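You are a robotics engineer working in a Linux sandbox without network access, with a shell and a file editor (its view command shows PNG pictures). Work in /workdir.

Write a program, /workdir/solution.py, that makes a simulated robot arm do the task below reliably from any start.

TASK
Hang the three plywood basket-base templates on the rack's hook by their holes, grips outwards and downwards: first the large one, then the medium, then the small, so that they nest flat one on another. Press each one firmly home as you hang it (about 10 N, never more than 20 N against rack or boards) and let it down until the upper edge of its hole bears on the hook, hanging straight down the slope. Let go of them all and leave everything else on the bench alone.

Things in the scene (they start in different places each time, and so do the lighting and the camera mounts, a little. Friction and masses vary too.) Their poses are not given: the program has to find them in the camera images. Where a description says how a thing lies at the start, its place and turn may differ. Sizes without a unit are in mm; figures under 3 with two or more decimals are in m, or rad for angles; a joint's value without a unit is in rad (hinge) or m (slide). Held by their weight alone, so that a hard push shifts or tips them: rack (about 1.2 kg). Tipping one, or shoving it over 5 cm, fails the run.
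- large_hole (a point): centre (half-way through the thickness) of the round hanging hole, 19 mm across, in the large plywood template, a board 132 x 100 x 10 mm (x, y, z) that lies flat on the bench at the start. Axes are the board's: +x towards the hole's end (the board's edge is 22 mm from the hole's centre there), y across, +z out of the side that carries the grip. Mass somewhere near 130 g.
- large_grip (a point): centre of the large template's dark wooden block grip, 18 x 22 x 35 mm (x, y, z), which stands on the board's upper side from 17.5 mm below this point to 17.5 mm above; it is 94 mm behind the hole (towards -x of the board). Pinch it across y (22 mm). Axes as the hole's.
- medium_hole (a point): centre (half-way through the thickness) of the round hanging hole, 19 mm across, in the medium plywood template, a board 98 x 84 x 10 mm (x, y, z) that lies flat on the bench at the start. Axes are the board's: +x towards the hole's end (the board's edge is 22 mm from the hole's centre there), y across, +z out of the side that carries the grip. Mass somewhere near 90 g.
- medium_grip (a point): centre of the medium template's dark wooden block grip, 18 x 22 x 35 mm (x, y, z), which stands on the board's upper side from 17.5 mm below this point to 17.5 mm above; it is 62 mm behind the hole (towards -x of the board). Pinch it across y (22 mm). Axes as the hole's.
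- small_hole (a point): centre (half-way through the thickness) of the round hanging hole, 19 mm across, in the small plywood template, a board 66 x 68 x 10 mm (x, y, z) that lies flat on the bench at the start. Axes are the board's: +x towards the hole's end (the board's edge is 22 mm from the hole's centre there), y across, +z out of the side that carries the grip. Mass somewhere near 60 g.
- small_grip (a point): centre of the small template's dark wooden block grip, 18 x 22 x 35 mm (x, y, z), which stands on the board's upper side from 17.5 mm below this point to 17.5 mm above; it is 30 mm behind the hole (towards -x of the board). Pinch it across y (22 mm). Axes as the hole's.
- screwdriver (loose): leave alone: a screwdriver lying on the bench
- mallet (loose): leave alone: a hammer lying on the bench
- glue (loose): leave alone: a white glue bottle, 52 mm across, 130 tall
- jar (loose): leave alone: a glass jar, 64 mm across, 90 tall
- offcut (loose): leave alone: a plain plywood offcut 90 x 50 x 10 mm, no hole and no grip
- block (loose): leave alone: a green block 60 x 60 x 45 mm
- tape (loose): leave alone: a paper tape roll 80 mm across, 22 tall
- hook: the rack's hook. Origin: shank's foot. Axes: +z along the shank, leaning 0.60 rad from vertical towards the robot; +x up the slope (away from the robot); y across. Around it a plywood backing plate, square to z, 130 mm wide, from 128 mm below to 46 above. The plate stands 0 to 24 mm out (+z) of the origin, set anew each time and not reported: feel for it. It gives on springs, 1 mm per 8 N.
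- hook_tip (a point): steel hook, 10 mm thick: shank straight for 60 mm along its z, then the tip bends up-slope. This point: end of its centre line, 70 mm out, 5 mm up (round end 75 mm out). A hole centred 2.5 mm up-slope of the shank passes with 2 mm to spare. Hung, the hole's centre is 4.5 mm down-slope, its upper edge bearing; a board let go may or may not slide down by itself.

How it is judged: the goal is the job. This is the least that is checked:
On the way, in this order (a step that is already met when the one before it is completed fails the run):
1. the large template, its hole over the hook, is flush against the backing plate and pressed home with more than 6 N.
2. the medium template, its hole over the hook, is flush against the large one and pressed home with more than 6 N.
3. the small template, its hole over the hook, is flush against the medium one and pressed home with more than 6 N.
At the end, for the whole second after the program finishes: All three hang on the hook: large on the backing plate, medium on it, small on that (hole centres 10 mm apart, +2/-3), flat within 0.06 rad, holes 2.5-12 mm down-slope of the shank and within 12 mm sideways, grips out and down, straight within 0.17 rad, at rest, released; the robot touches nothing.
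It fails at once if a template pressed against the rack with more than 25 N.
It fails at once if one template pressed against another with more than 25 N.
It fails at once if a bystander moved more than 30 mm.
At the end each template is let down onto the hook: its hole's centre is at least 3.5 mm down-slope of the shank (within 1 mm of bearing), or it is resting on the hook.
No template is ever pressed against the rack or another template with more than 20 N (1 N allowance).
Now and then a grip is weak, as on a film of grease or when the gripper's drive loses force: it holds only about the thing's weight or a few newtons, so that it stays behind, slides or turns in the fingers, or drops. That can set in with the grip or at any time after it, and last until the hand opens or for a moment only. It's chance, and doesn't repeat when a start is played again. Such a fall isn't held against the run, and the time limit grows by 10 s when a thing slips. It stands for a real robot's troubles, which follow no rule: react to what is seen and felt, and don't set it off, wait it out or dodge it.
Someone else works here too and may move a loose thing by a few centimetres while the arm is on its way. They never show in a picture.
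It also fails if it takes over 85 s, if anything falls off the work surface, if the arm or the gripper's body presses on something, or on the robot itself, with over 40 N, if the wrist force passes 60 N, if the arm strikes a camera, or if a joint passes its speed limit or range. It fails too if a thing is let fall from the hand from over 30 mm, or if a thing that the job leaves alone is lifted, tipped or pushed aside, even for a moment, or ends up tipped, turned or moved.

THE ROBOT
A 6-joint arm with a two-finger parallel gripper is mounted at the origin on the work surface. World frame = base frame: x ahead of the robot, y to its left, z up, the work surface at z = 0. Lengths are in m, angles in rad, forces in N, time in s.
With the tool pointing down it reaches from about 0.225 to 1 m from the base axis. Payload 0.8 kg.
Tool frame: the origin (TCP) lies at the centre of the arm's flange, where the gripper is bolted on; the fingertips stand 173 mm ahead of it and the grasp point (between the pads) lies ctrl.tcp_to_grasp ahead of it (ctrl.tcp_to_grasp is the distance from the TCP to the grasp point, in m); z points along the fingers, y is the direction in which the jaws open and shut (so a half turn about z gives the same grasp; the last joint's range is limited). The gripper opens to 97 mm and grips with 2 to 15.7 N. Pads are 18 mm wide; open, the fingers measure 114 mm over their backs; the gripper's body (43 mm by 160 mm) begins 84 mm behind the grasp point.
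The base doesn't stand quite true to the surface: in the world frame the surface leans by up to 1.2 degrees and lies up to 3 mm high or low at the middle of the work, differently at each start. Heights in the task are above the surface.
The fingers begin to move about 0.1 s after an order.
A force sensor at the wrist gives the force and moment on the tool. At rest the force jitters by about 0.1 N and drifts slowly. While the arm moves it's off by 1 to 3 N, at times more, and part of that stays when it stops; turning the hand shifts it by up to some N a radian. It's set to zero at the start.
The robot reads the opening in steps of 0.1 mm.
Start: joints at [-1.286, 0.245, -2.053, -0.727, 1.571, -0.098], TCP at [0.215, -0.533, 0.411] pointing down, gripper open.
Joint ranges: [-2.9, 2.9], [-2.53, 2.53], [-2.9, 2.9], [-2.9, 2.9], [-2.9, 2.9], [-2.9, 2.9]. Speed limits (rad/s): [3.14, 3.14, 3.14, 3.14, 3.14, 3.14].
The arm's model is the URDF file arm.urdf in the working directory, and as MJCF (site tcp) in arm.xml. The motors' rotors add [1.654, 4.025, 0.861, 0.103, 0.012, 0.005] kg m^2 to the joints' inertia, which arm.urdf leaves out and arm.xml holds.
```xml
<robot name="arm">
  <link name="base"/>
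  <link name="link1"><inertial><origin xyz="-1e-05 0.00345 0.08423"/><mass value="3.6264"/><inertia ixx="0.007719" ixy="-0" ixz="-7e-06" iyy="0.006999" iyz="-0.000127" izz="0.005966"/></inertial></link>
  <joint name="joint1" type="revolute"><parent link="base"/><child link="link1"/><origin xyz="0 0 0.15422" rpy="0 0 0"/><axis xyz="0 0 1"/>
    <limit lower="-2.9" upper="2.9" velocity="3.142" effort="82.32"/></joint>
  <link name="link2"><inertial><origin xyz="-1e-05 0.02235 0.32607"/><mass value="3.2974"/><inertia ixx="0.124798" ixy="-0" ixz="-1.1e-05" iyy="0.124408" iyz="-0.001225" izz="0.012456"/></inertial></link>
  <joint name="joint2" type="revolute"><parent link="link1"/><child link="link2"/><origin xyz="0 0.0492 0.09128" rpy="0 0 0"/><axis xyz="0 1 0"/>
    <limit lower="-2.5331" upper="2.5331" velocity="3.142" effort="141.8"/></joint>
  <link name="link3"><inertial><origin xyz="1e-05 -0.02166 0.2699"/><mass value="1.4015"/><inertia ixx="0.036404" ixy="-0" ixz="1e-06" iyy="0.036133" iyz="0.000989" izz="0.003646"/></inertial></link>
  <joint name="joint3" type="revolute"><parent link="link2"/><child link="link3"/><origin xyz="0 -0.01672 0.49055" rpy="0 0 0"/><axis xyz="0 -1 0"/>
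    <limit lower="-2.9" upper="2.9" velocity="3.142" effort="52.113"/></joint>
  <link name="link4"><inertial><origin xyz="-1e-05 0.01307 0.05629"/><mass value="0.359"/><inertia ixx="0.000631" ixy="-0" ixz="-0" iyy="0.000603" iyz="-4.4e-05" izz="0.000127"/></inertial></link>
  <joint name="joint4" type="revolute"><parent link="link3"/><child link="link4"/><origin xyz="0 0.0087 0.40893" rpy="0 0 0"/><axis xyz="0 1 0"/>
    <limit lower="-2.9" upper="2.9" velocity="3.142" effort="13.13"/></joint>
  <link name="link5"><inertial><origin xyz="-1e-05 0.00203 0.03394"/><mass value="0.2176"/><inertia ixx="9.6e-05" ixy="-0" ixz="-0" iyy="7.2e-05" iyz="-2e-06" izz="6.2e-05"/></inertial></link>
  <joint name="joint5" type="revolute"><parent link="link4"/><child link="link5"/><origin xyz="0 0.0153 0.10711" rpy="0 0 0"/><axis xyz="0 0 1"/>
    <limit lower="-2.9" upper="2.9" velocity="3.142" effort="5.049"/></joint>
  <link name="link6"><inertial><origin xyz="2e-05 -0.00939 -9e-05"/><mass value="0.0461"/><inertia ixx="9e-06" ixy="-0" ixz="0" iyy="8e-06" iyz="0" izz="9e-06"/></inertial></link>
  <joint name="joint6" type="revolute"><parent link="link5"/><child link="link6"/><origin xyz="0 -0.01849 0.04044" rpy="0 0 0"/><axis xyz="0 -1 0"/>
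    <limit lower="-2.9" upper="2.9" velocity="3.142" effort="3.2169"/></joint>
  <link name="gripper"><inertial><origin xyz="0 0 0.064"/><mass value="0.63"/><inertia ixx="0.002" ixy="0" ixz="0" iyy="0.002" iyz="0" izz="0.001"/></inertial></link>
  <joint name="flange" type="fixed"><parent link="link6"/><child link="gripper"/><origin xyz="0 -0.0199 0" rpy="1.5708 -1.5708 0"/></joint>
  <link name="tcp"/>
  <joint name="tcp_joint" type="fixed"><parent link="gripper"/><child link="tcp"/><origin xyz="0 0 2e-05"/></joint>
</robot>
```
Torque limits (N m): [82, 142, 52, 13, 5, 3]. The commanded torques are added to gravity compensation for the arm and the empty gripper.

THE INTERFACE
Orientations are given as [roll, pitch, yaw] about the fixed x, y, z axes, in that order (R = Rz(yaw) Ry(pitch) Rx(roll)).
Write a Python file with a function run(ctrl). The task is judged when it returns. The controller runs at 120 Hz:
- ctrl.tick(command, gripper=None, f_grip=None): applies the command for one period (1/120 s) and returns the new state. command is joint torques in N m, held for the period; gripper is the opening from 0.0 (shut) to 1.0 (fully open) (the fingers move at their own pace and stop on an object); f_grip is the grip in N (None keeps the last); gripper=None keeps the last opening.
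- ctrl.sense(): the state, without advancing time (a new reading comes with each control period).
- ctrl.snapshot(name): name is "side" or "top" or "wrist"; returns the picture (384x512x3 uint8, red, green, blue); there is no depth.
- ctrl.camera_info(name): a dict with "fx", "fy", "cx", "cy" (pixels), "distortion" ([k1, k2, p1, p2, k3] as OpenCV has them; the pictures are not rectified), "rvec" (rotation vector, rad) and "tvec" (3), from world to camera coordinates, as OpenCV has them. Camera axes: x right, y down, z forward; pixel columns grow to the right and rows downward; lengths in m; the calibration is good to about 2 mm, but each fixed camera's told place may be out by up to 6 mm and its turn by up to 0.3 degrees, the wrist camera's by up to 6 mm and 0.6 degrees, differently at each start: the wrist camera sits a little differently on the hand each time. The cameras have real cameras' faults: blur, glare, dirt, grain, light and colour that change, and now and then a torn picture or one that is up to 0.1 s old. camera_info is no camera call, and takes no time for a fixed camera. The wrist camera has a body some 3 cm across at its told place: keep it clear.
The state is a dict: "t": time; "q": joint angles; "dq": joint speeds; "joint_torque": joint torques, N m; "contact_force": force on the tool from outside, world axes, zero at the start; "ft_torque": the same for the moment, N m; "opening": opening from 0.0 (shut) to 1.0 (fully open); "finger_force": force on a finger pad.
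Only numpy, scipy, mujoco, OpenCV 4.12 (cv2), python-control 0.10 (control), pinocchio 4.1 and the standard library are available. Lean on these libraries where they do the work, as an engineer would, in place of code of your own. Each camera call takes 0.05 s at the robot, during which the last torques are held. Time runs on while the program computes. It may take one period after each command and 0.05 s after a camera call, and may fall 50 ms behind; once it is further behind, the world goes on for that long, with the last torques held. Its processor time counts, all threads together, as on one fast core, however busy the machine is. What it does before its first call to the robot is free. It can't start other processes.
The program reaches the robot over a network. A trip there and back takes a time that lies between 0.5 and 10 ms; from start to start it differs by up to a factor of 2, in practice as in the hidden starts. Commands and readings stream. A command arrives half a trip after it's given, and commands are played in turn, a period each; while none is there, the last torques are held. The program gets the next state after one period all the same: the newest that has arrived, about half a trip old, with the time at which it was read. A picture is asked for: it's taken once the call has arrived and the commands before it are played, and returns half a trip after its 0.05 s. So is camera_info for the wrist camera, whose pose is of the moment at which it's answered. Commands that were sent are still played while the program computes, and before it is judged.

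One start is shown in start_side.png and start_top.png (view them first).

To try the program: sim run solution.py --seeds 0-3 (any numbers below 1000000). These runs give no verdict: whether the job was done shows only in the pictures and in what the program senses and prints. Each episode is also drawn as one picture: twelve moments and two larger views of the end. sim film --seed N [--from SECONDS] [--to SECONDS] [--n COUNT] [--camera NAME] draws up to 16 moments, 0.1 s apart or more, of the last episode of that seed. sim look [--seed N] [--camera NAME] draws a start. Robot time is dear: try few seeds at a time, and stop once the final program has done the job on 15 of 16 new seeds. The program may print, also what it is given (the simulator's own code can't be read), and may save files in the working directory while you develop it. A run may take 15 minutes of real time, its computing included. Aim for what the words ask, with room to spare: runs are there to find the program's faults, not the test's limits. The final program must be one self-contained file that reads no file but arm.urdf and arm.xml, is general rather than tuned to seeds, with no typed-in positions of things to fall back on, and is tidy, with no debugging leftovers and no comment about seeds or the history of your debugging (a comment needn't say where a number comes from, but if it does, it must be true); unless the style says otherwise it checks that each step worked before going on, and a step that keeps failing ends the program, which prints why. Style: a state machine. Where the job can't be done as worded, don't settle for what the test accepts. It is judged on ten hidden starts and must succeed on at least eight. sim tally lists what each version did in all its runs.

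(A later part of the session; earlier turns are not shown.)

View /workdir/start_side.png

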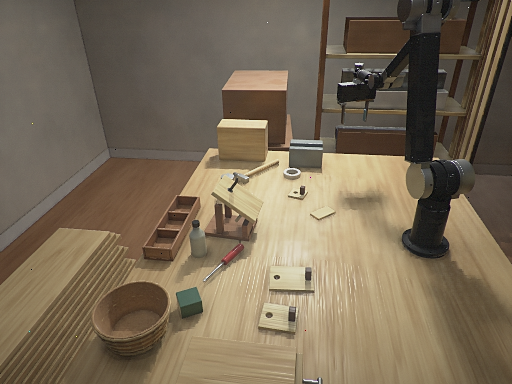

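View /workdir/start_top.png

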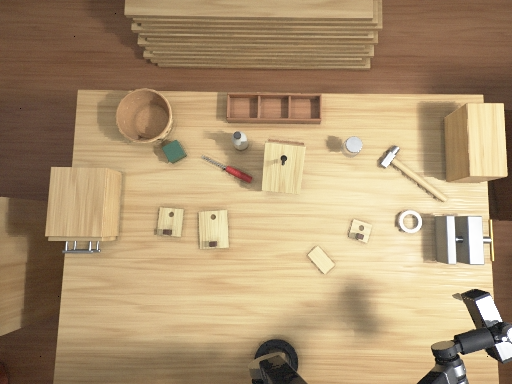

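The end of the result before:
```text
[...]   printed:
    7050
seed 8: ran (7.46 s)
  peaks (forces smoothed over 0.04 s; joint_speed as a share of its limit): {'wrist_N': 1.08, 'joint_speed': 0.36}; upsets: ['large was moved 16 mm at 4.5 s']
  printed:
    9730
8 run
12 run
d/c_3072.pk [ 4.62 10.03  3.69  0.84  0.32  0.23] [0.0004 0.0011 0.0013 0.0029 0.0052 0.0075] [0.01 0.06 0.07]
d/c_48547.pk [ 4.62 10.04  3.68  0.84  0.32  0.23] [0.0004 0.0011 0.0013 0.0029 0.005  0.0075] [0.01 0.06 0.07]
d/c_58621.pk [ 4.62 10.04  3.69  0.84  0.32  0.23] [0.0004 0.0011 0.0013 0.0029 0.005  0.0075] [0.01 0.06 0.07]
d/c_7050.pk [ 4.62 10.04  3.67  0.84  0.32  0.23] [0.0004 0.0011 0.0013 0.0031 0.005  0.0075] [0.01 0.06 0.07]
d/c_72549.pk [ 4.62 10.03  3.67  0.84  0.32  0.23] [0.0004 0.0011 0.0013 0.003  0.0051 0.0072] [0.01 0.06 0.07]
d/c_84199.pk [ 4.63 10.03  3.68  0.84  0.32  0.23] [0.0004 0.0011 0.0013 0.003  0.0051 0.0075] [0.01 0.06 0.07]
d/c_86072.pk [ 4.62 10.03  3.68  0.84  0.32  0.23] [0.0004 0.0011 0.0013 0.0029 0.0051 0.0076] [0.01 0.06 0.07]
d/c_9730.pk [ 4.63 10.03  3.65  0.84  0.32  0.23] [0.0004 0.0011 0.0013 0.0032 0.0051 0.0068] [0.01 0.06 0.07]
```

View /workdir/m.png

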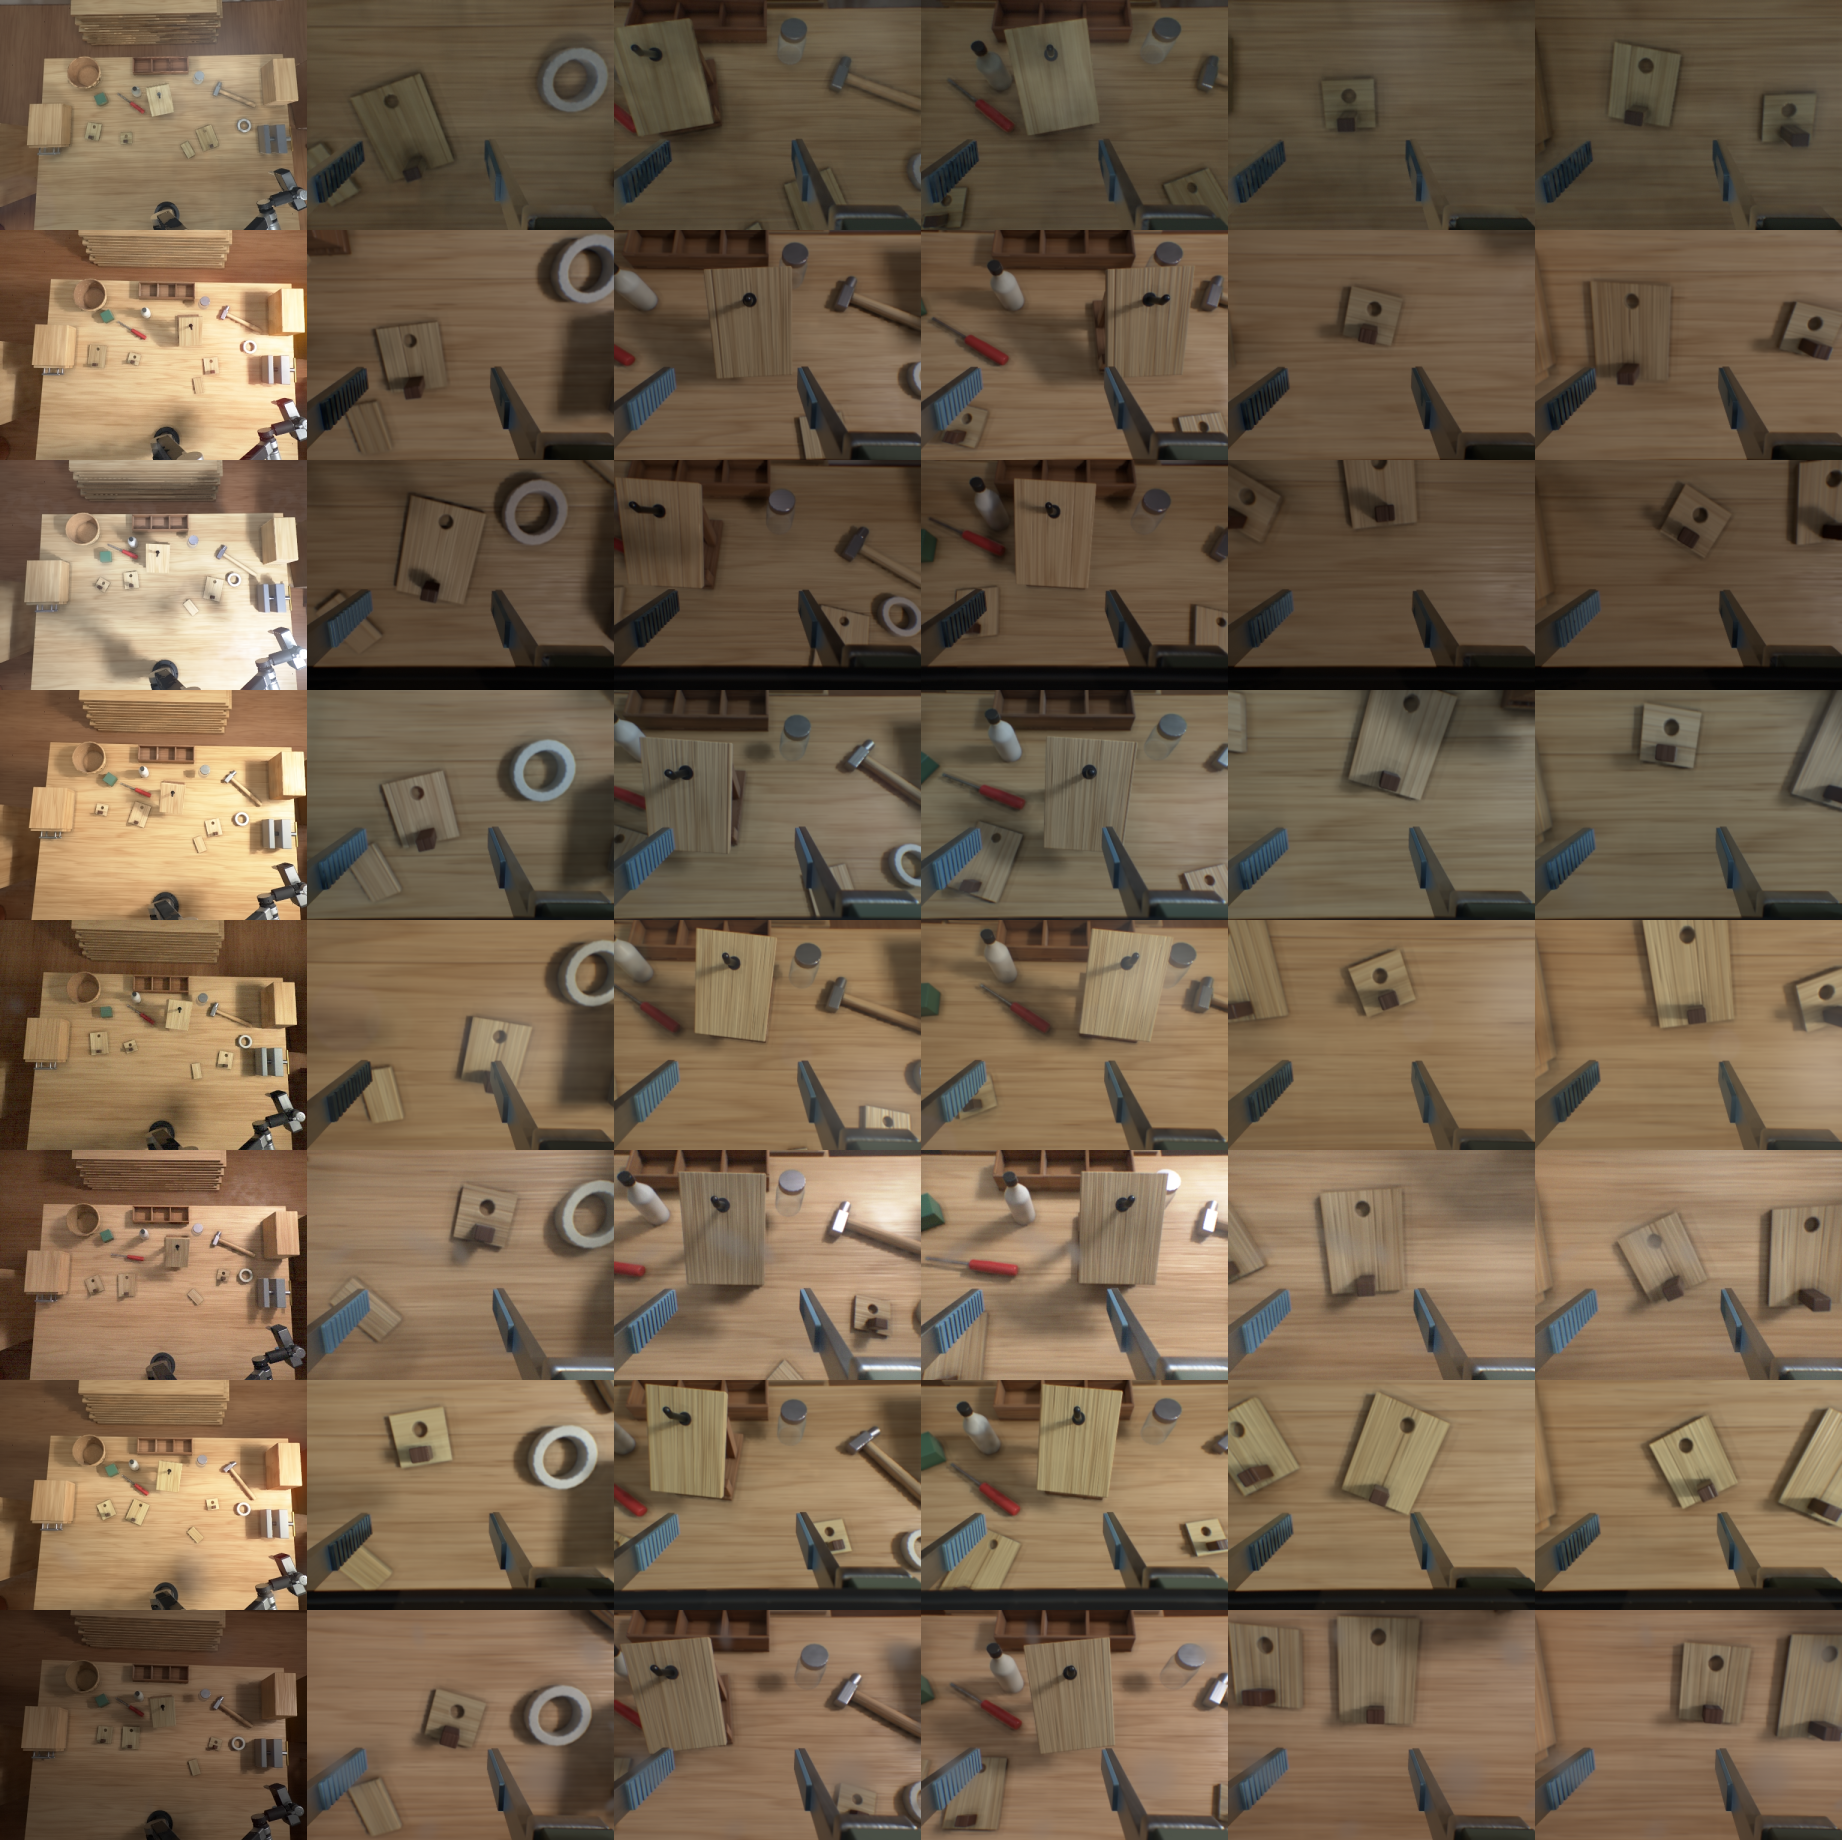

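```bash
cd /workdir; python - <<'E'
import pickle,cv2,numpy as np,glob
np.set_printoptions(precision=4,suppress=True,linewidth=160)
T=[];F=[]
for f in sorted(glob.glob('d/c_*')):
    L,S=pickle.load(open(f,'rb')); s=S[7]
    c=s['ci'];p,R=s['pose'];Rc=cv2.Rodrigues(np.array(c['rvec']))[0]; pc=-Rc.T@np.array(c['tvec']);print(R.T@(pc-p),(R.T@Rc.T)[:,2],[round(c[k],1) for k in('fx','cx','cy')],c['distortion'][0])
    im=s['im'][...,::-1].astype(float); im=np.clip(im*170/np.percentile(im,90),0,255).astype(np.uint8)
    im=cv2.resize(im,None,fx=2,fy=2,interpolation=cv2.INTER_CUBIC)
    for sg in(-1,1):
      for x in (-.009,.009):
        P=np.array([[x,sg*.0485,z] for z in (.0118,0,-.0118,-.03)])@R.T+p
        K=np.array([[c['fx'],0,c['cx']],[0,c['fy'],c['cy']],[0,0,1]])
        for u in cv2.projectPoints(P,c['rvec'],c['tvec'],K,c['distortion'])[0][:,0]: cv2.circle(im,tuple(np.round(u*2+.5).astype(int)),2,(0,0,255),-1)
    F.append(im[380:,:860])
cv2.imwrite('m.png',np.vstack([np.hstack(F[i:i+2]) for i in range(0,8,2)]))
for f in sorted(glob.glob('d/[ct]_*')):
    L,S=pickle.load(open(f,'rb')); T.append(cv2.resize(S[0]['im'][120:270,120:430,::-1],None,fx=1.5,fy=1.5,interpolation=cv2.INTER_CUBIC))
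cv2.imwrite('p.png',np.vstack([np.hstack(T[i:i+4]) for i in range(0,20,4)]))
E
```

View /workdir/m.png

View /workdir/p.png

```text
[ 0.0689  0.0247 -0.141 ] [-0.2511  0.0018  0.968 ] [338.3, 255.2, 186.6] 0.0232
[ 0.0689  0.0247 -0.141 ] [-0.2511  0.0018  0.968 ] [338.3, 255.2, 186.6] 0.0232
[ 0.0689  0.0247 -0.141 ] [-0.2511  0.0019  0.968 ] [338.3, 255.2, 186.6] 0.0232
[ 0.0689  0.0247 -0.141 ] [-0.2511  0.0019  0.9679] [338.3, 255.2, 186.6] 0.0232
[ 0.0689  0.0247 -0.141 ] [-0.2511  0.0018  0.968 ] [338.3, 255.2, 186.6] 0.0232
[ 0.0689  0.0247 -0.141 ] [-0.2511  0.0018  0.968 ] [338.3, 255.2, 186.6] 0.0232
[ 0.0689  0.0247 -0.141 ] [-0.2511  0.0018  0.968 ] [338.3, 255.2, 186.6] 0.0232
[ 0.0689  0.0247 -0.141 ] [-0.2511  0.0019  0.968 ] [338.3, 255.2, 186.6] 0.0232
```

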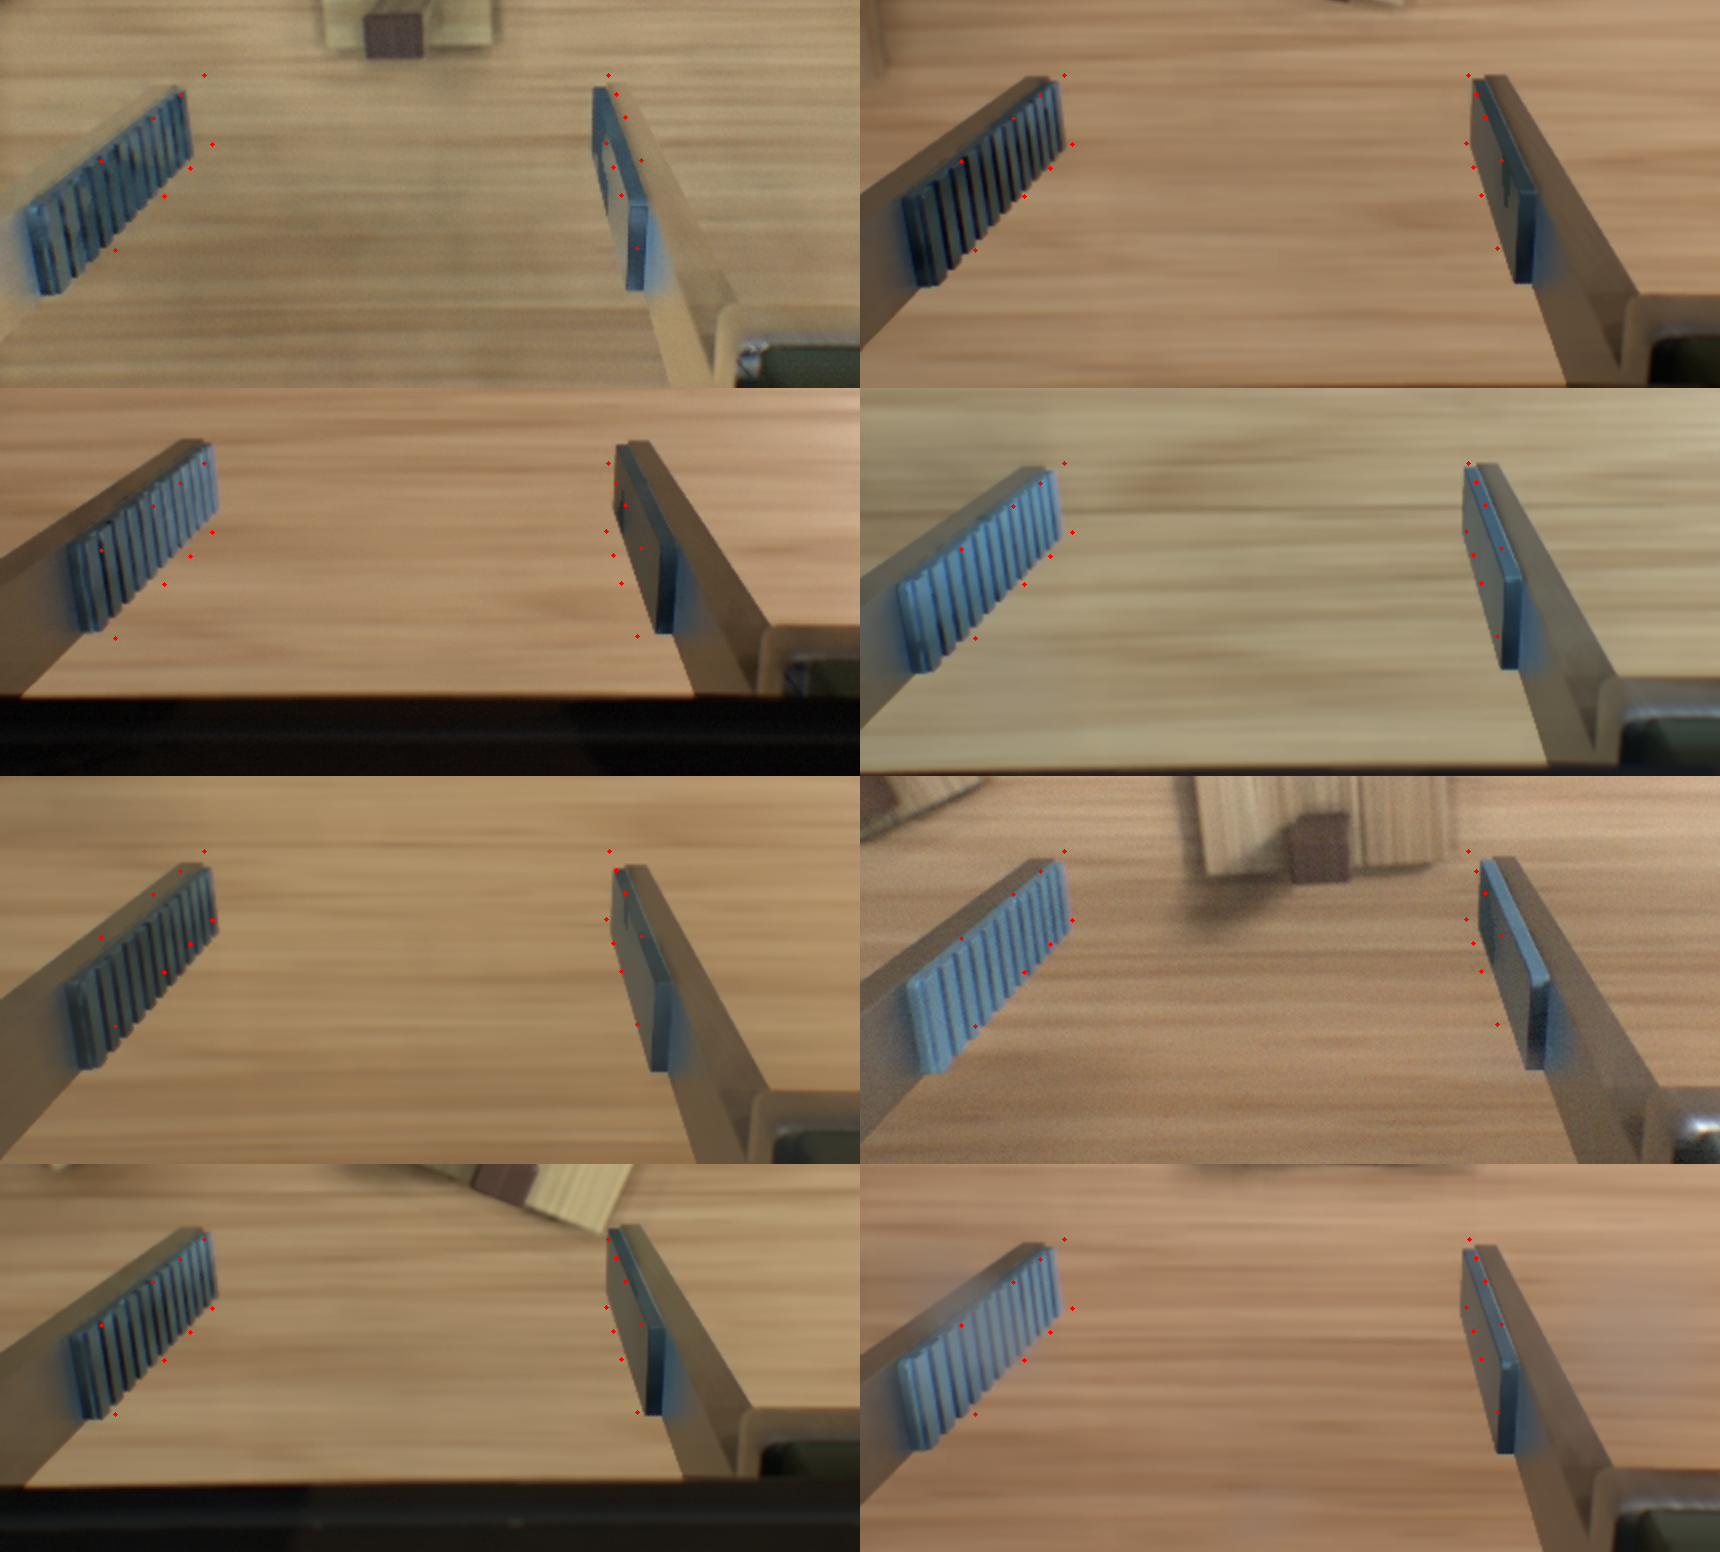

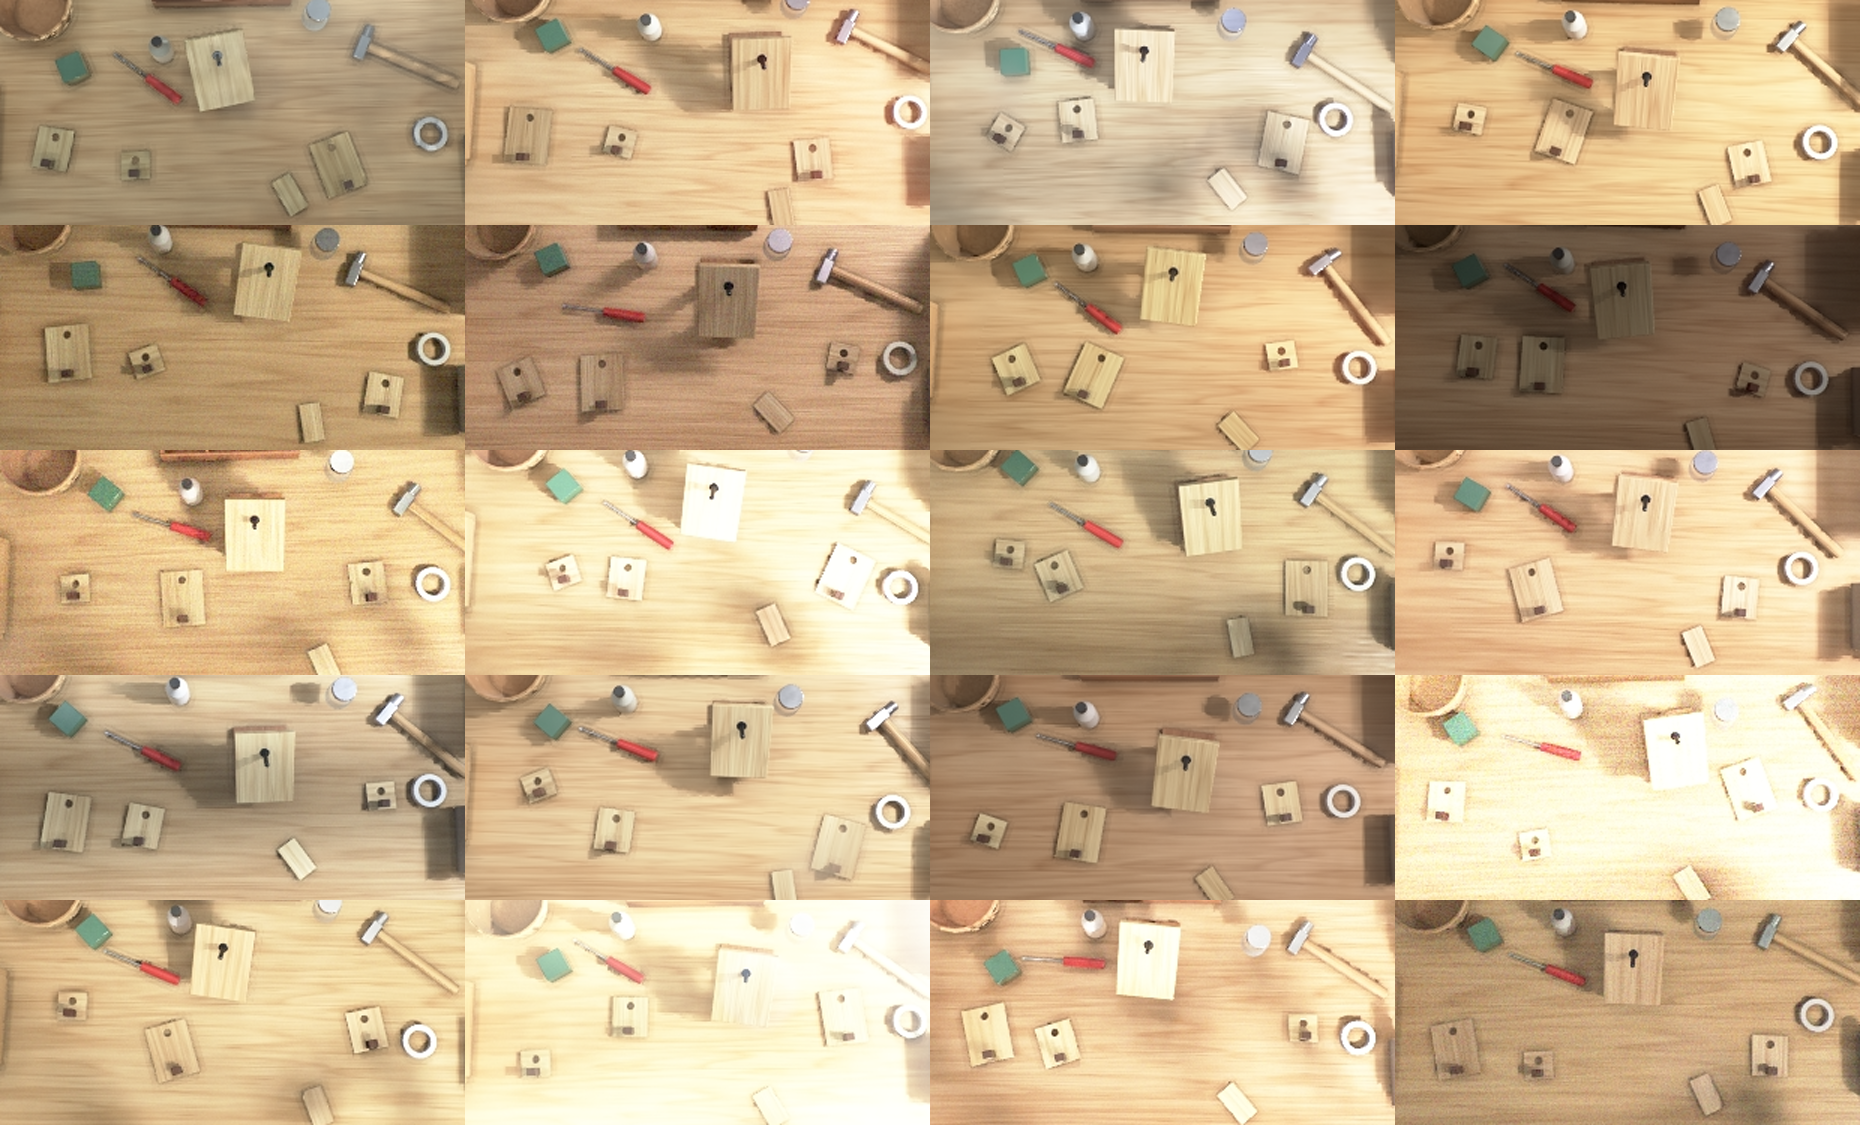

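```bash
cd /workdir; cat > part_head.py <<'E'
"""Hang three plywood templates on the rack's hook: large, medium, small.

The top camera finds the rack and the templates roughly. The wrist camera, calibrated on the
finger pads, measures them by fitting their edges. The wrist force sensor guides each template
down the hook, presses it home and lets it down. Job, at the end of the file, is the state machine.

Poses are 4x4 matrices. The hand's frame has the tool's axes and lies at the grasp point. A
template's frame lies at its hole, the rack's where the shank leaves the backing plate.
"""
from dataclasses import dataclass
from itertools import product

import cv2
import mujoco
import numpy as np
from scipy.spatial.transform import Rotation

MM = 1e-3
DT = 1 / 120

THICKNESS = 10 * MM
HOLE_RADIUS = 9.5 * MM
NOSE = 22 * MM                                  # from the hole to the template's front edge
GRIP_SIZE = np.array([18, 22, 35]) * MM
HOOK_LEAN = 0.60
HOOK_RADIUS = 5 * MM
COLLAR_RADIUS = 12 * MM                         # dark disc on the plate round the shank
PLATE = (-128 * MM, 46 * MM, 65 * MM)           # lower edge, upper edge, half width
FULL_OPENING = 97 * MM
FINGERTIP = 11.8 * MM                           # beyond the grasp point


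@dataclass(frozen=True)
class Template:
    name: str
    length: float
    width: float
    grip_behind: float

    @property
    def grip(self):
        return np.array([-self.grip_behind, 0, (THICKNESS + GRIP_SIZE[2]) / 2])


TEMPLATES = (Template("large", 132 * MM, 100 * MM, 94 * MM),
             Template("medium", 98 * MM, 84 * MM, 62 * MM),
             Template("small", 66 * MM, 68 * MM, 30 * MM))


# ---------------------------------------------------------------- geometry

def pose(shift=(0, 0, 0), turn=(0, 0, 0)):
    """Pose from a translation and a rotation vector."""
    T = np.eye(4)
    T[:3, :3] = cv2.Rodrigues(np.array(turn, float))[0]
    T[:3, 3] = shift
    return T


def inverse(T):
    return np.linalg.inv(T)


def apply(T, points):
    """Points (n, 3) through a pose, or through a stack of poses."""
    return points @ np.swapaxes(T[..., :3, :3], -1, -2) + (T[:, None, :3, 3] if T.ndim == 3 else T[:3, 3])


def turn_of(T):
    return Rotation.from_matrix(T[:3, :3]).as_rotvec()


def yaw_of(T):
    return np.arctan2(-T[0, 1], T[1, 1])


def unit(v):
    return v / (np.linalg.norm(v, axis=-1, keepdims=True) + 1e-12)


def grid(x=(0,), y=(0,), z=(0,), pitch=(0,), yaw=(0,)):
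    """Stack of poses: every combination of the given shifts and angles."""
    turns = Rotation.from_euler("yz", list(product(pitch, yaw))).as_matrix()
    shifts = np.array(list(product(x, y, z)))
    T = np.tile(np.eye(4), (len(shifts), len(turns), 1, 1))
    T[..., :3, :3] = turns
    T[..., :3, 3] = shifts[:, None]
    return T.reshape(-1, 4, 4)


def span(limit, count):
    return np.linspace(-limit, limit, count)


def corners(low, high):
    return np.array(list(product(*zip(low, high))))


FLIP = np.diag([1.0, -1, -1, 1])                # a hand facing a surface, x axes alike

E
cat > part_vis.py <<'E'

# ---------------------------------------------------------------- pictures

class Picture:
    """An undistorted picture in log colour, with the pose of what carries its camera."""

    CHANNELS = np.array([[0.33, 0.45, 0.22],    # brightness
                         [-1.95, 3.0, -1.05],   # green excess: plywood against the bench
                         [-0.6, 0.0, 0.6]],     # blueness: the pads
                        np.float32)

    def __init__(self, rgb, info, carrier, mount):
        self.K = np.array([[info["fx"], 0, info["cx"]], [0, info["fy"], info["cy"]], [0, 0, 1]])
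        self.carrier, self.mount = carrier, mount
        self.size = rgb.shape[1::-1]
        maps = cv2.initUndistortRectifyMap(self.K, np.array(info["distortion"]), None, self.K,
                                           self.size, cv2.CV_32FC1)
        rgb = cv2.remap(rgb.astype(np.float32), *maps, cv2.INTER_LINEAR, borderMode=cv2.BORDER_REPLICATE)
        floor = 4 + 0.25 * float(np.median(rgb[::8, ::8]))
        self.colour = cv2.transform(cv2.log(cv2.GaussianBlur(rgb, (0, 0), 0.6) + floor), self.CHANNELS)
        self.clear = np.zeros(rgb.shape[:2], np.uint8)
        self.clear[4:-4, 4:-4] = 1
        self._fields = {}

    @property
    def camera(self):
        return self.carrier @ self.mount

    def project(self, points):
        """Pixels of points given in camera coordinates."""
        depth = np.maximum(points[..., 2:], 0.01)
        return points[..., :2] / depth * self.K[[0, 1], [0, 1]] + self.K[:2, 2]

    def on_plane(self, pixels, plane, height):
        """Where the pixels' rays meet z = height of the frame `plane`, in that frame."""
        eye = inverse(plane) @ self.camera
        rays = np.c_[pixels, np.ones(len(pixels))] @ (eye[:3, :3] @ np.linalg.inv(self.K)).T
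        return eye[:3, 3] + rays * ((height - eye[2, 3]) / rays[:, 2:])

    def hide(self, points, mask=None):
        """Mark what lies behind the convex hull of points given in camera coordinates."""
        hull = cv2.convexHull(self.project(points).round().astype(np.int32))
        cv2.fillConvexPoly(self.clear if mask is None else mask, hull, 0)

    def lookup(self, image, pixels, scale=1):
        u = np.clip((pixels[..., 0] + 0.5) / scale, 0, image.shape[1] - 1).astype(np.intp)
        v = np.clip((pixels[..., 1] + 0.5) / scale, 0, image.shape[0] - 1).astype(np.intp)
        return image[v, u]

    def field(self, scale):
        """Edge direction at 1/scale size, as a doubled-angle vector that saturates on clear edges."""
        if scale not in self._fields:
            small = cv2.resize(self.colour, None, fx=1 / scale, fy=1 / scale, interpolation=cv2.INTER_AREA)
            gx, gy = cv2.Sobel(small, -1, 1, 0), cv2.Sobel(small, -1, 0, 1)
            total = np.ones((1, 3), np.float32)
            xx, xy, yy = (cv2.GaussianBlur(cv2.transform(a * b, total), (0, 0), 0.6)
                          for a, b in ((gx, gx), (gx, gy), (gy, gy)))
            energy = xx + yy
            grain = cv2.blur(np.sqrt(np.minimum(energy, 4 * np.median(energy[::4, ::4]))), (21, 21)) ** 2
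            self._fields[scale] = np.dstack([xx - yy, 2 * xy]) / (energy + 4 * grain + 2e-3)[..., None]
        return self._fields[scale]

    def dark_spots(self, radius):
        """Pixels of the dark spots of about this radius, the darkest first."""
        light = self.colour[..., 0].copy()
        depth = cv2.GaussianBlur(light, (0, 0), 1.5 * radius) - cv2.GaussianBlur(light, (0, 0), 0.55 * radius)
        window = np.ones((2 * int(radius) + 1,) * 2, np.uint8)
        v, u = np.nonzero((depth >= cv2.dilate(depth, window)) & (depth > 0.015) & (self.clear > 0))
        return np.c_[u, v][np.argsort(-depth[v, u])].astype(float)


# ---------------------------------------------------------------- edge models
# An edge model is an array (n, 2, 3) of short segments.

def line(a, b, step):
    count = max(1, round(np.linalg.norm(np.subtract(b, a)) / step))
    points = np.linspace(a, b, count + 1)
    middle, half = (points[1:] + points[:-1]) / 2, 0.4 * (points[1:] - points[:-1])
    return np.stack([middle - half, middle + half], 1)


def rectangle(x0, x1, half_width, z, step):
    ring = [(x0, -half_width, z), (x1, -half_width, z), (x1, half_width, z), (x0, half_width, z)]
    return np.concatenate([line(ring[i - 1], ring[i], step) for i in range(4)])


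def circle(radius, z, count):
    angle = np.arange(count) * 2 * np.pi / count
    middle = np.c_[radius * np.cos(angle), radius * np.sin(angle), np.full(count, z)]
    half = np.c_[-np.sin(angle), np.cos(angle), np.zeros(count)] * radius * 0.15
    return np.stack([middle - half, middle + half], 1)


def silhouette(low, high, eye, step):
    """The edges of a box that lie between a face seen from `eye` and a hidden one."""
    bounds, seen = np.array([low, high]), np.array([eye < low, eye > high])
    edges = []
    for axis, i, j in product(range(3), (0, 1), (0, 1)):
        u, v = (axis + 1) % 3, (axis + 2) % 3
        if seen[i, u] != seen[j, v]:
            ends = bounds.copy()
            ends[:, u], ends[:, v] = bounds[i, u], bounds[j, v]
            edges.append(line(*ends, step))
    return np.concatenate(edges)


def outline(template, step):
    return rectangle(NOSE - template.length, NOSE, template.width / 2, THICKNESS / 2, step)


def template_edges(template, picture, T):
    """Outline, hole and grip, as far as they show with the template at T."""
    to_camera = inverse(picture.camera) @ T
    low, high = template.grip - GRIP_SIZE / 2, template.grip + GRIP_SIZE / 2
    mask = picture.clear.copy()
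    grip = visible(silhouette(low, high, inverse(to_camera)[:3, 3], 8 * MM), picture, to_camera, mask)
    picture.hide(apply(to_camera, corners(low - 2 * MM, high + 2 * MM)), mask)
    board = np.concatenate([outline(template, 10 * MM), circle(HOLE_RADIUS, THICKNESS / 2, 20)])
    return np.concatenate([visible(board, picture, to_camera, mask), grip])


def rack_edges(picture, T):
    """The plate's outline, and the collar where the hook does not hide it."""
    to_camera = inverse(picture.camera) @ T
    mask = picture.clear.copy()
    reach = HOOK_RADIUS + 2 * MM
    picture.hide(apply(to_camera, corners((-reach, -reach, 0), (reach + 3 * MM, reach, 75 * MM))), mask)
    edges = np.concatenate([rectangle(*PLATE, 0, 12 * MM), circle(COLLAR_RADIUS, 0, 24)])
    return visible(edges, picture, to_camera, mask)


def visible(edges, picture, to_camera, mask):
    ends = picture.project(apply(to_camera, edges))
    return edges[picture.lookup(mask, ends).all(1)]


# ---------------------------------------------------------------- search

def edge_score(picture, to_camera, edges, scale):
    """How well the picture's edges run along the model's, for each of a stack of poses."""
    ends = picture.project(apply(to_camera, edges.reshape(-1, 3).astype(np.float32)))
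    a, b = ends[:, 0::2], ends[:, 1::2]
    middle, dx, dy = (a + b) / 2, b[..., 0] - a[..., 0], b[..., 1] - a[..., 1]
    field = picture.lookup(picture.field(scale), middle, scale)
    match = (field[..., 0] * (dy * dy - dx * dx) - field[..., 1] * 2 * dx * dy) / (dx * dx + dy * dy + 1e-9)
    return np.where(picture.lookup(picture.clear, middle), match, 0.15).mean(1)


def darkness(picture, to_camera, dark, light):
    """How much darker the points `dark` are than the points `light`, and how uneven those are."""
    points = np.concatenate([dark, light]).astype(np.float32)
    pixels = picture.project(apply(to_camera, points))
    level = picture.lookup(picture.colour[..., 0], pixels)
    weight = picture.lookup(picture.clear, pixels)[:, len(dark):] + 1e-3
    weight /= weight.sum(1, keepdims=True)
    mean = (level[:, len(dark):] * weight).sum(1, keepdims=True)
    uneven = (np.abs(level[:, len(dark):] - mean) * weight).sum(1)
    return np.tanh((mean - level[:, :len(dark)]) / 0.3).mean(1), uneven


def template_score(template, picture, poses, scale):
    to_camera = (inverse(picture.camera) @ poses).astype(np.float32)
    top = template.grip + (0, 0, GRIP_SIZE[2] / 2)
    grip = np.r_[corners(top - (5 * MM, 6 * MM, 0), top + (5 * MM, 6 * MM, 0))[::2], [template.grip]]
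    face = grid(np.linspace(NOSE - template.length + 8 * MM, NOSE - 8 * MM, 4),
                (12 * MM - template.width / 2, template.width / 2 - 12 * MM), [THICKNESS / 2])[:, :3, 3]
    dark, uneven = darkness(picture, to_camera, grip, face)
    return (edge_score(picture, to_camera, outline(template, 14 * MM), scale)
            + 0.6 * edge_score(picture, to_camera, circle(HOLE_RADIUS, THICKNESS / 2, 8), scale)
            + 0.4 * dark - 0.7 * uneven)


def rack_score(picture, poses, scale):
    to_camera = (inverse(picture.camera) @ poses).astype(np.float32)
    face = grid((-110 * MM, -75 * MM, -40 * MM, 32 * MM), span(45 * MM, 3))[:, :3, 3]
    dark, uneven = darkness(picture, to_camera, circle(0.6 * COLLAR_RADIUS, 0, 6).mean(1), face)
    return (edge_score(picture, to_camera, rectangle(*PLATE, 0, 20 * MM), scale)
            + 0.3 * edge_score(picture, to_camera, circle(COLLAR_RADIUS, 0, 8), scale)
            + 0.6 * dark - 1.5 * uneven)


def best_of(score, poses):
    values = score(poses)
    return values.max(), poses[values.argmax()]


def find_template(template, picture, support, near=None):
    """Best (score, pose) of a template lying on the plane z = 0 of the frame `support`."""
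    eye = apply(inverse(support), picture.camera[:3, 3])
    pixel = eye[2] / picture.K[0, 0]
    scale = int(np.clip(round(2.5 * MM / pixel), 1, 4))
    spots = picture.on_plane(picture.dark_spots(12 * MM / pixel), support, 35 * MM)
    world = apply(support, spots)
    keep = np.abs(np.hypot(world[:, 0], world[:, 1]) - 0.5) < 0.27
    if near is not None:
        keep &= np.linalg.norm(world - near, axis=1) < 0.1
    from_grip = pose((template.grip_behind, 0, THICKNESS / 2))

    def score(poses):
        return template_score(template, picture, poses @ from_grip, scale)

    coarse = grid(span(4 * MM, 3), span(4 * MM, 3), yaw=np.arange(72) * np.pi / 36)
    found = [best_of(score, support @ pose((x, y, 0)) @ coarse) for x, y, _ in spots[keep][:30]]
    fine = grid(span(4 * MM, 5), span(4 * MM, 5), yaw=span(0.09, 7))
    found = [best_of(score, best_of(score, T @ fine)[1] @ fine)
             for _, T in sorted(found, key=lambda f: -f[0])[:4]]
    value, T = max(found, key=lambda f: f[0], default=(-1, support))
    return value, T @ from_grip


def find_rack(picture, heights):
    """Best (score, pose) of the rack, its collar being at one of these heights above the bench."""
    pixel = (picture.camera[2, 3] - np.mean(heights)) / picture.K[0, 0]
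    scale = int(np.clip(round(3 * MM / pixel), 1, 4))
    lean = pose(turn=(0, -HOOK_LEAN, 0))

    def score(poses):
        return rack_score(picture, poses @ lean, scale)

    coarse = grid(span(6 * MM, 3), span(5 * MM, 3), yaw=span(0.6, 17))
    found = []
    for spot in picture.dark_spots(COLLAR_RADIUS / pixel)[:60]:
        places = [picture.on_plane([spot], np.eye(4), z)[0] for z in heights]
        if places[0][0] > 0 and 0.35 < np.hypot(*places[0][:2]) < 0.9 and len(found) < 20:
            found.append(best_of(score, np.concatenate([pose(p) @ coarse for p in places])))
    fine = grid(span(4 * MM, 5), span(4 * MM, 5), span(6 * MM, 3), yaw=span(0.04, 5))
    found = [best_of(score, best_of(score, T @ fine)[1] @ fine)
             for _, T in sorted(found, key=lambda f: -f[0])[:3]]
    value, T = max(found, key=lambda f: f[0], default=(-1, np.eye(4)))
    return value, T @ lean

E
cat > tv.py <<'E'
import pickle,glob,time
exec(open('part_head.py').read()+open('part_vis.py').read())
cv2.setNumThreads(1)
np.set_printoptions(precision=4,suppress=True,linewidth=170)
def campose(ci): return inverse(pose(ci['tvec'],ci['rvec']))
def mk(s):
    if s['name']!='wrist': return Picture(s['im'],s['ci'],np.eye(4),campose(s['ci']))
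    H=np.eye(4);H[:3,3],H[:3,:3]=s['pose']
    return Picture(s['im'],s['ci'],H,inverse(H)@campose(s['ci']))
def canvas(p,im,k=2):
    im=cv2.undistort(im,p.K,np.array([.025,0,0,0,0]))[...,::-1].astype(float)
    im=np.clip(im*max(1,170/np.percentile(im,90)),0,255).astype(np.uint8)
    return cv2.resize(im,None,fx=k,fy=k,interpolation=cv2.INTER_CUBIC)
def draw(im,p,T,E,k=2,col=(0,0,255)):
    for a,b in ((p.project(apply(inverse(p.camera)@T,E))+.5)*k-.5): cv2.line(im,tuple((a*16).astype(int)),tuple((b*16).astype(int)),col,1,cv2.LINE_AA,4)
def tile(I,n,f):
    while len(I)%n: I.append(I[0]*0)
    cv2.imwrite(f,np.vstack([np.hstack(I[i:i+n]) for i in range(0,len(I),n)]))
E
cat > t1.py <<'E'
from tv import *
I=[]
for f in sorted(glob.glob('d/[ct]_*')):
    L,S=pickle.load(open(f,'rb')); t=time.time(); p=mk(S[0]); im=canvas(p,S[0]['im'],1.5); o=[]
    for tp,col in zip(TEMPLATES,[(0,0,255),(0,160,0),(255,0,0)]):
        v,T=find_template(tp,p,np.eye(4)); o.append(v); draw(im,p,T,template_edges(tp,p,T),1.5,col)
    t1=time.time()
    v,T=find_rack(p,np.arange(.08,.27,.03)); draw(im,p,T,rack_edges(p,T),1.5)
    print(f,np.round(o,2),round(v,2),T[:3,3],round(yaw_of(T),2),round(t1-t,2),round(time.time()-t1,2))
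    I.append(im[180:405,180:645])
tile(I,4,'m.png')
E
OMP_NUM_THREADS=1 python t1.py
```

View /workdir/m.png

```text
d/c_3072.pk [1.17 1.41 0.99] 1.4 [0.6749 0.0391 0.146 ] 0.19 0.3 0.13
d/c_48547.pk [1.14 1.29 1.28] 1.31 [ 0.6525 -0.1252  0.134 ] 0.03 0.3 0.13
d/c_58621.pk [1.38 1.43 1.22] 1.42 [0.6766 0.031  0.146 ] -0.04 0.3 0.13
d/c_7050.pk [1.44 1.49 1.37] 1.25 [ 0.6247 -0.0276  0.152 ] -0.05 0.3 0.13
d/c_72549.pk [1.29 1.29 1.07] 1.33 [ 0.7103 -0.0888  0.146 ] -0.13 0.3 0.13
d/c_84199.pk [1.03 1.   0.96] 1.15 [ 0.6671 -0.0786  0.146 ] -0.02 0.31 0.13
d/c_86072.pk [1.54 1.53 1.5 ] 1.43 [ 0.6986 -0.0128  0.152 ] -0.11 0.3 0.12
d/c_9730.pk [1.4  1.32 1.23] 1.35 [ 0.6583 -0.0009  0.164 ] 0.13 0.29 0.12
d/t_16399.pk [1.18 1.15 0.86] 1.48 [ 0.649  -0.0417  0.158 ] -0.02 0.28 0.12
d/t_32663.pk [1.23 1.46 1.22] 1.53 [ 0.6933 -0.02    0.14  ] -0.11 0.29 0.12
d/t_3634.pk [1.26 1.38 1.06] 1.56 [ 0.6611 -0.1052  0.146 ] 0.15 0.29 0.12
d/t_45376.pk [1.39 1.32 1.23] 1.27 [ 0.6747 -0.0521  0.116 ] -0.13 0.29 0.12
d/t_5422.pk [1.46 1.51 1.37] 1.48 [ 0.6111 -0.0884  0.152 ] 0.04 0.29 0.12
d/t_58607.pk [0.75 1.43 1.2 ] 1.35 [ 0.6731 -0.0755  0.14  ] -0.04 0.28 0.12
d/t_62191.pk [1.55 1.55 1.53] 1.43 [ 0.6189 -0.0603  0.14  ] -0.11 0.3 0.13
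d/t_6569.pk [1.08 1.13 0.93] 1.34 [ 0.668  -0.1066  0.164 ] 0.11 0.3 0.13
d/t_71938.pk [1.27 1.48 1.16] 1.53 [0.6801 0.0383 0.134 ] -0.15 0.29 0.12
d/t_79905.pk [1.19 1.35 1.21] 1.07 [ 0.6217 -0.0914  0.194 ] -0.13 0.3 0.13
d/t_94902.pk [1.53 1.53 1.16] 1.64 [0.6902 0.0283 0.17  ] -0.09 0.29 0.12
d/t_9922.pk [0.98 1.2  0.8 ] 1.24 [ 0.6786 -0.0104  0.146 ] -0.04 0.3 0.12
```

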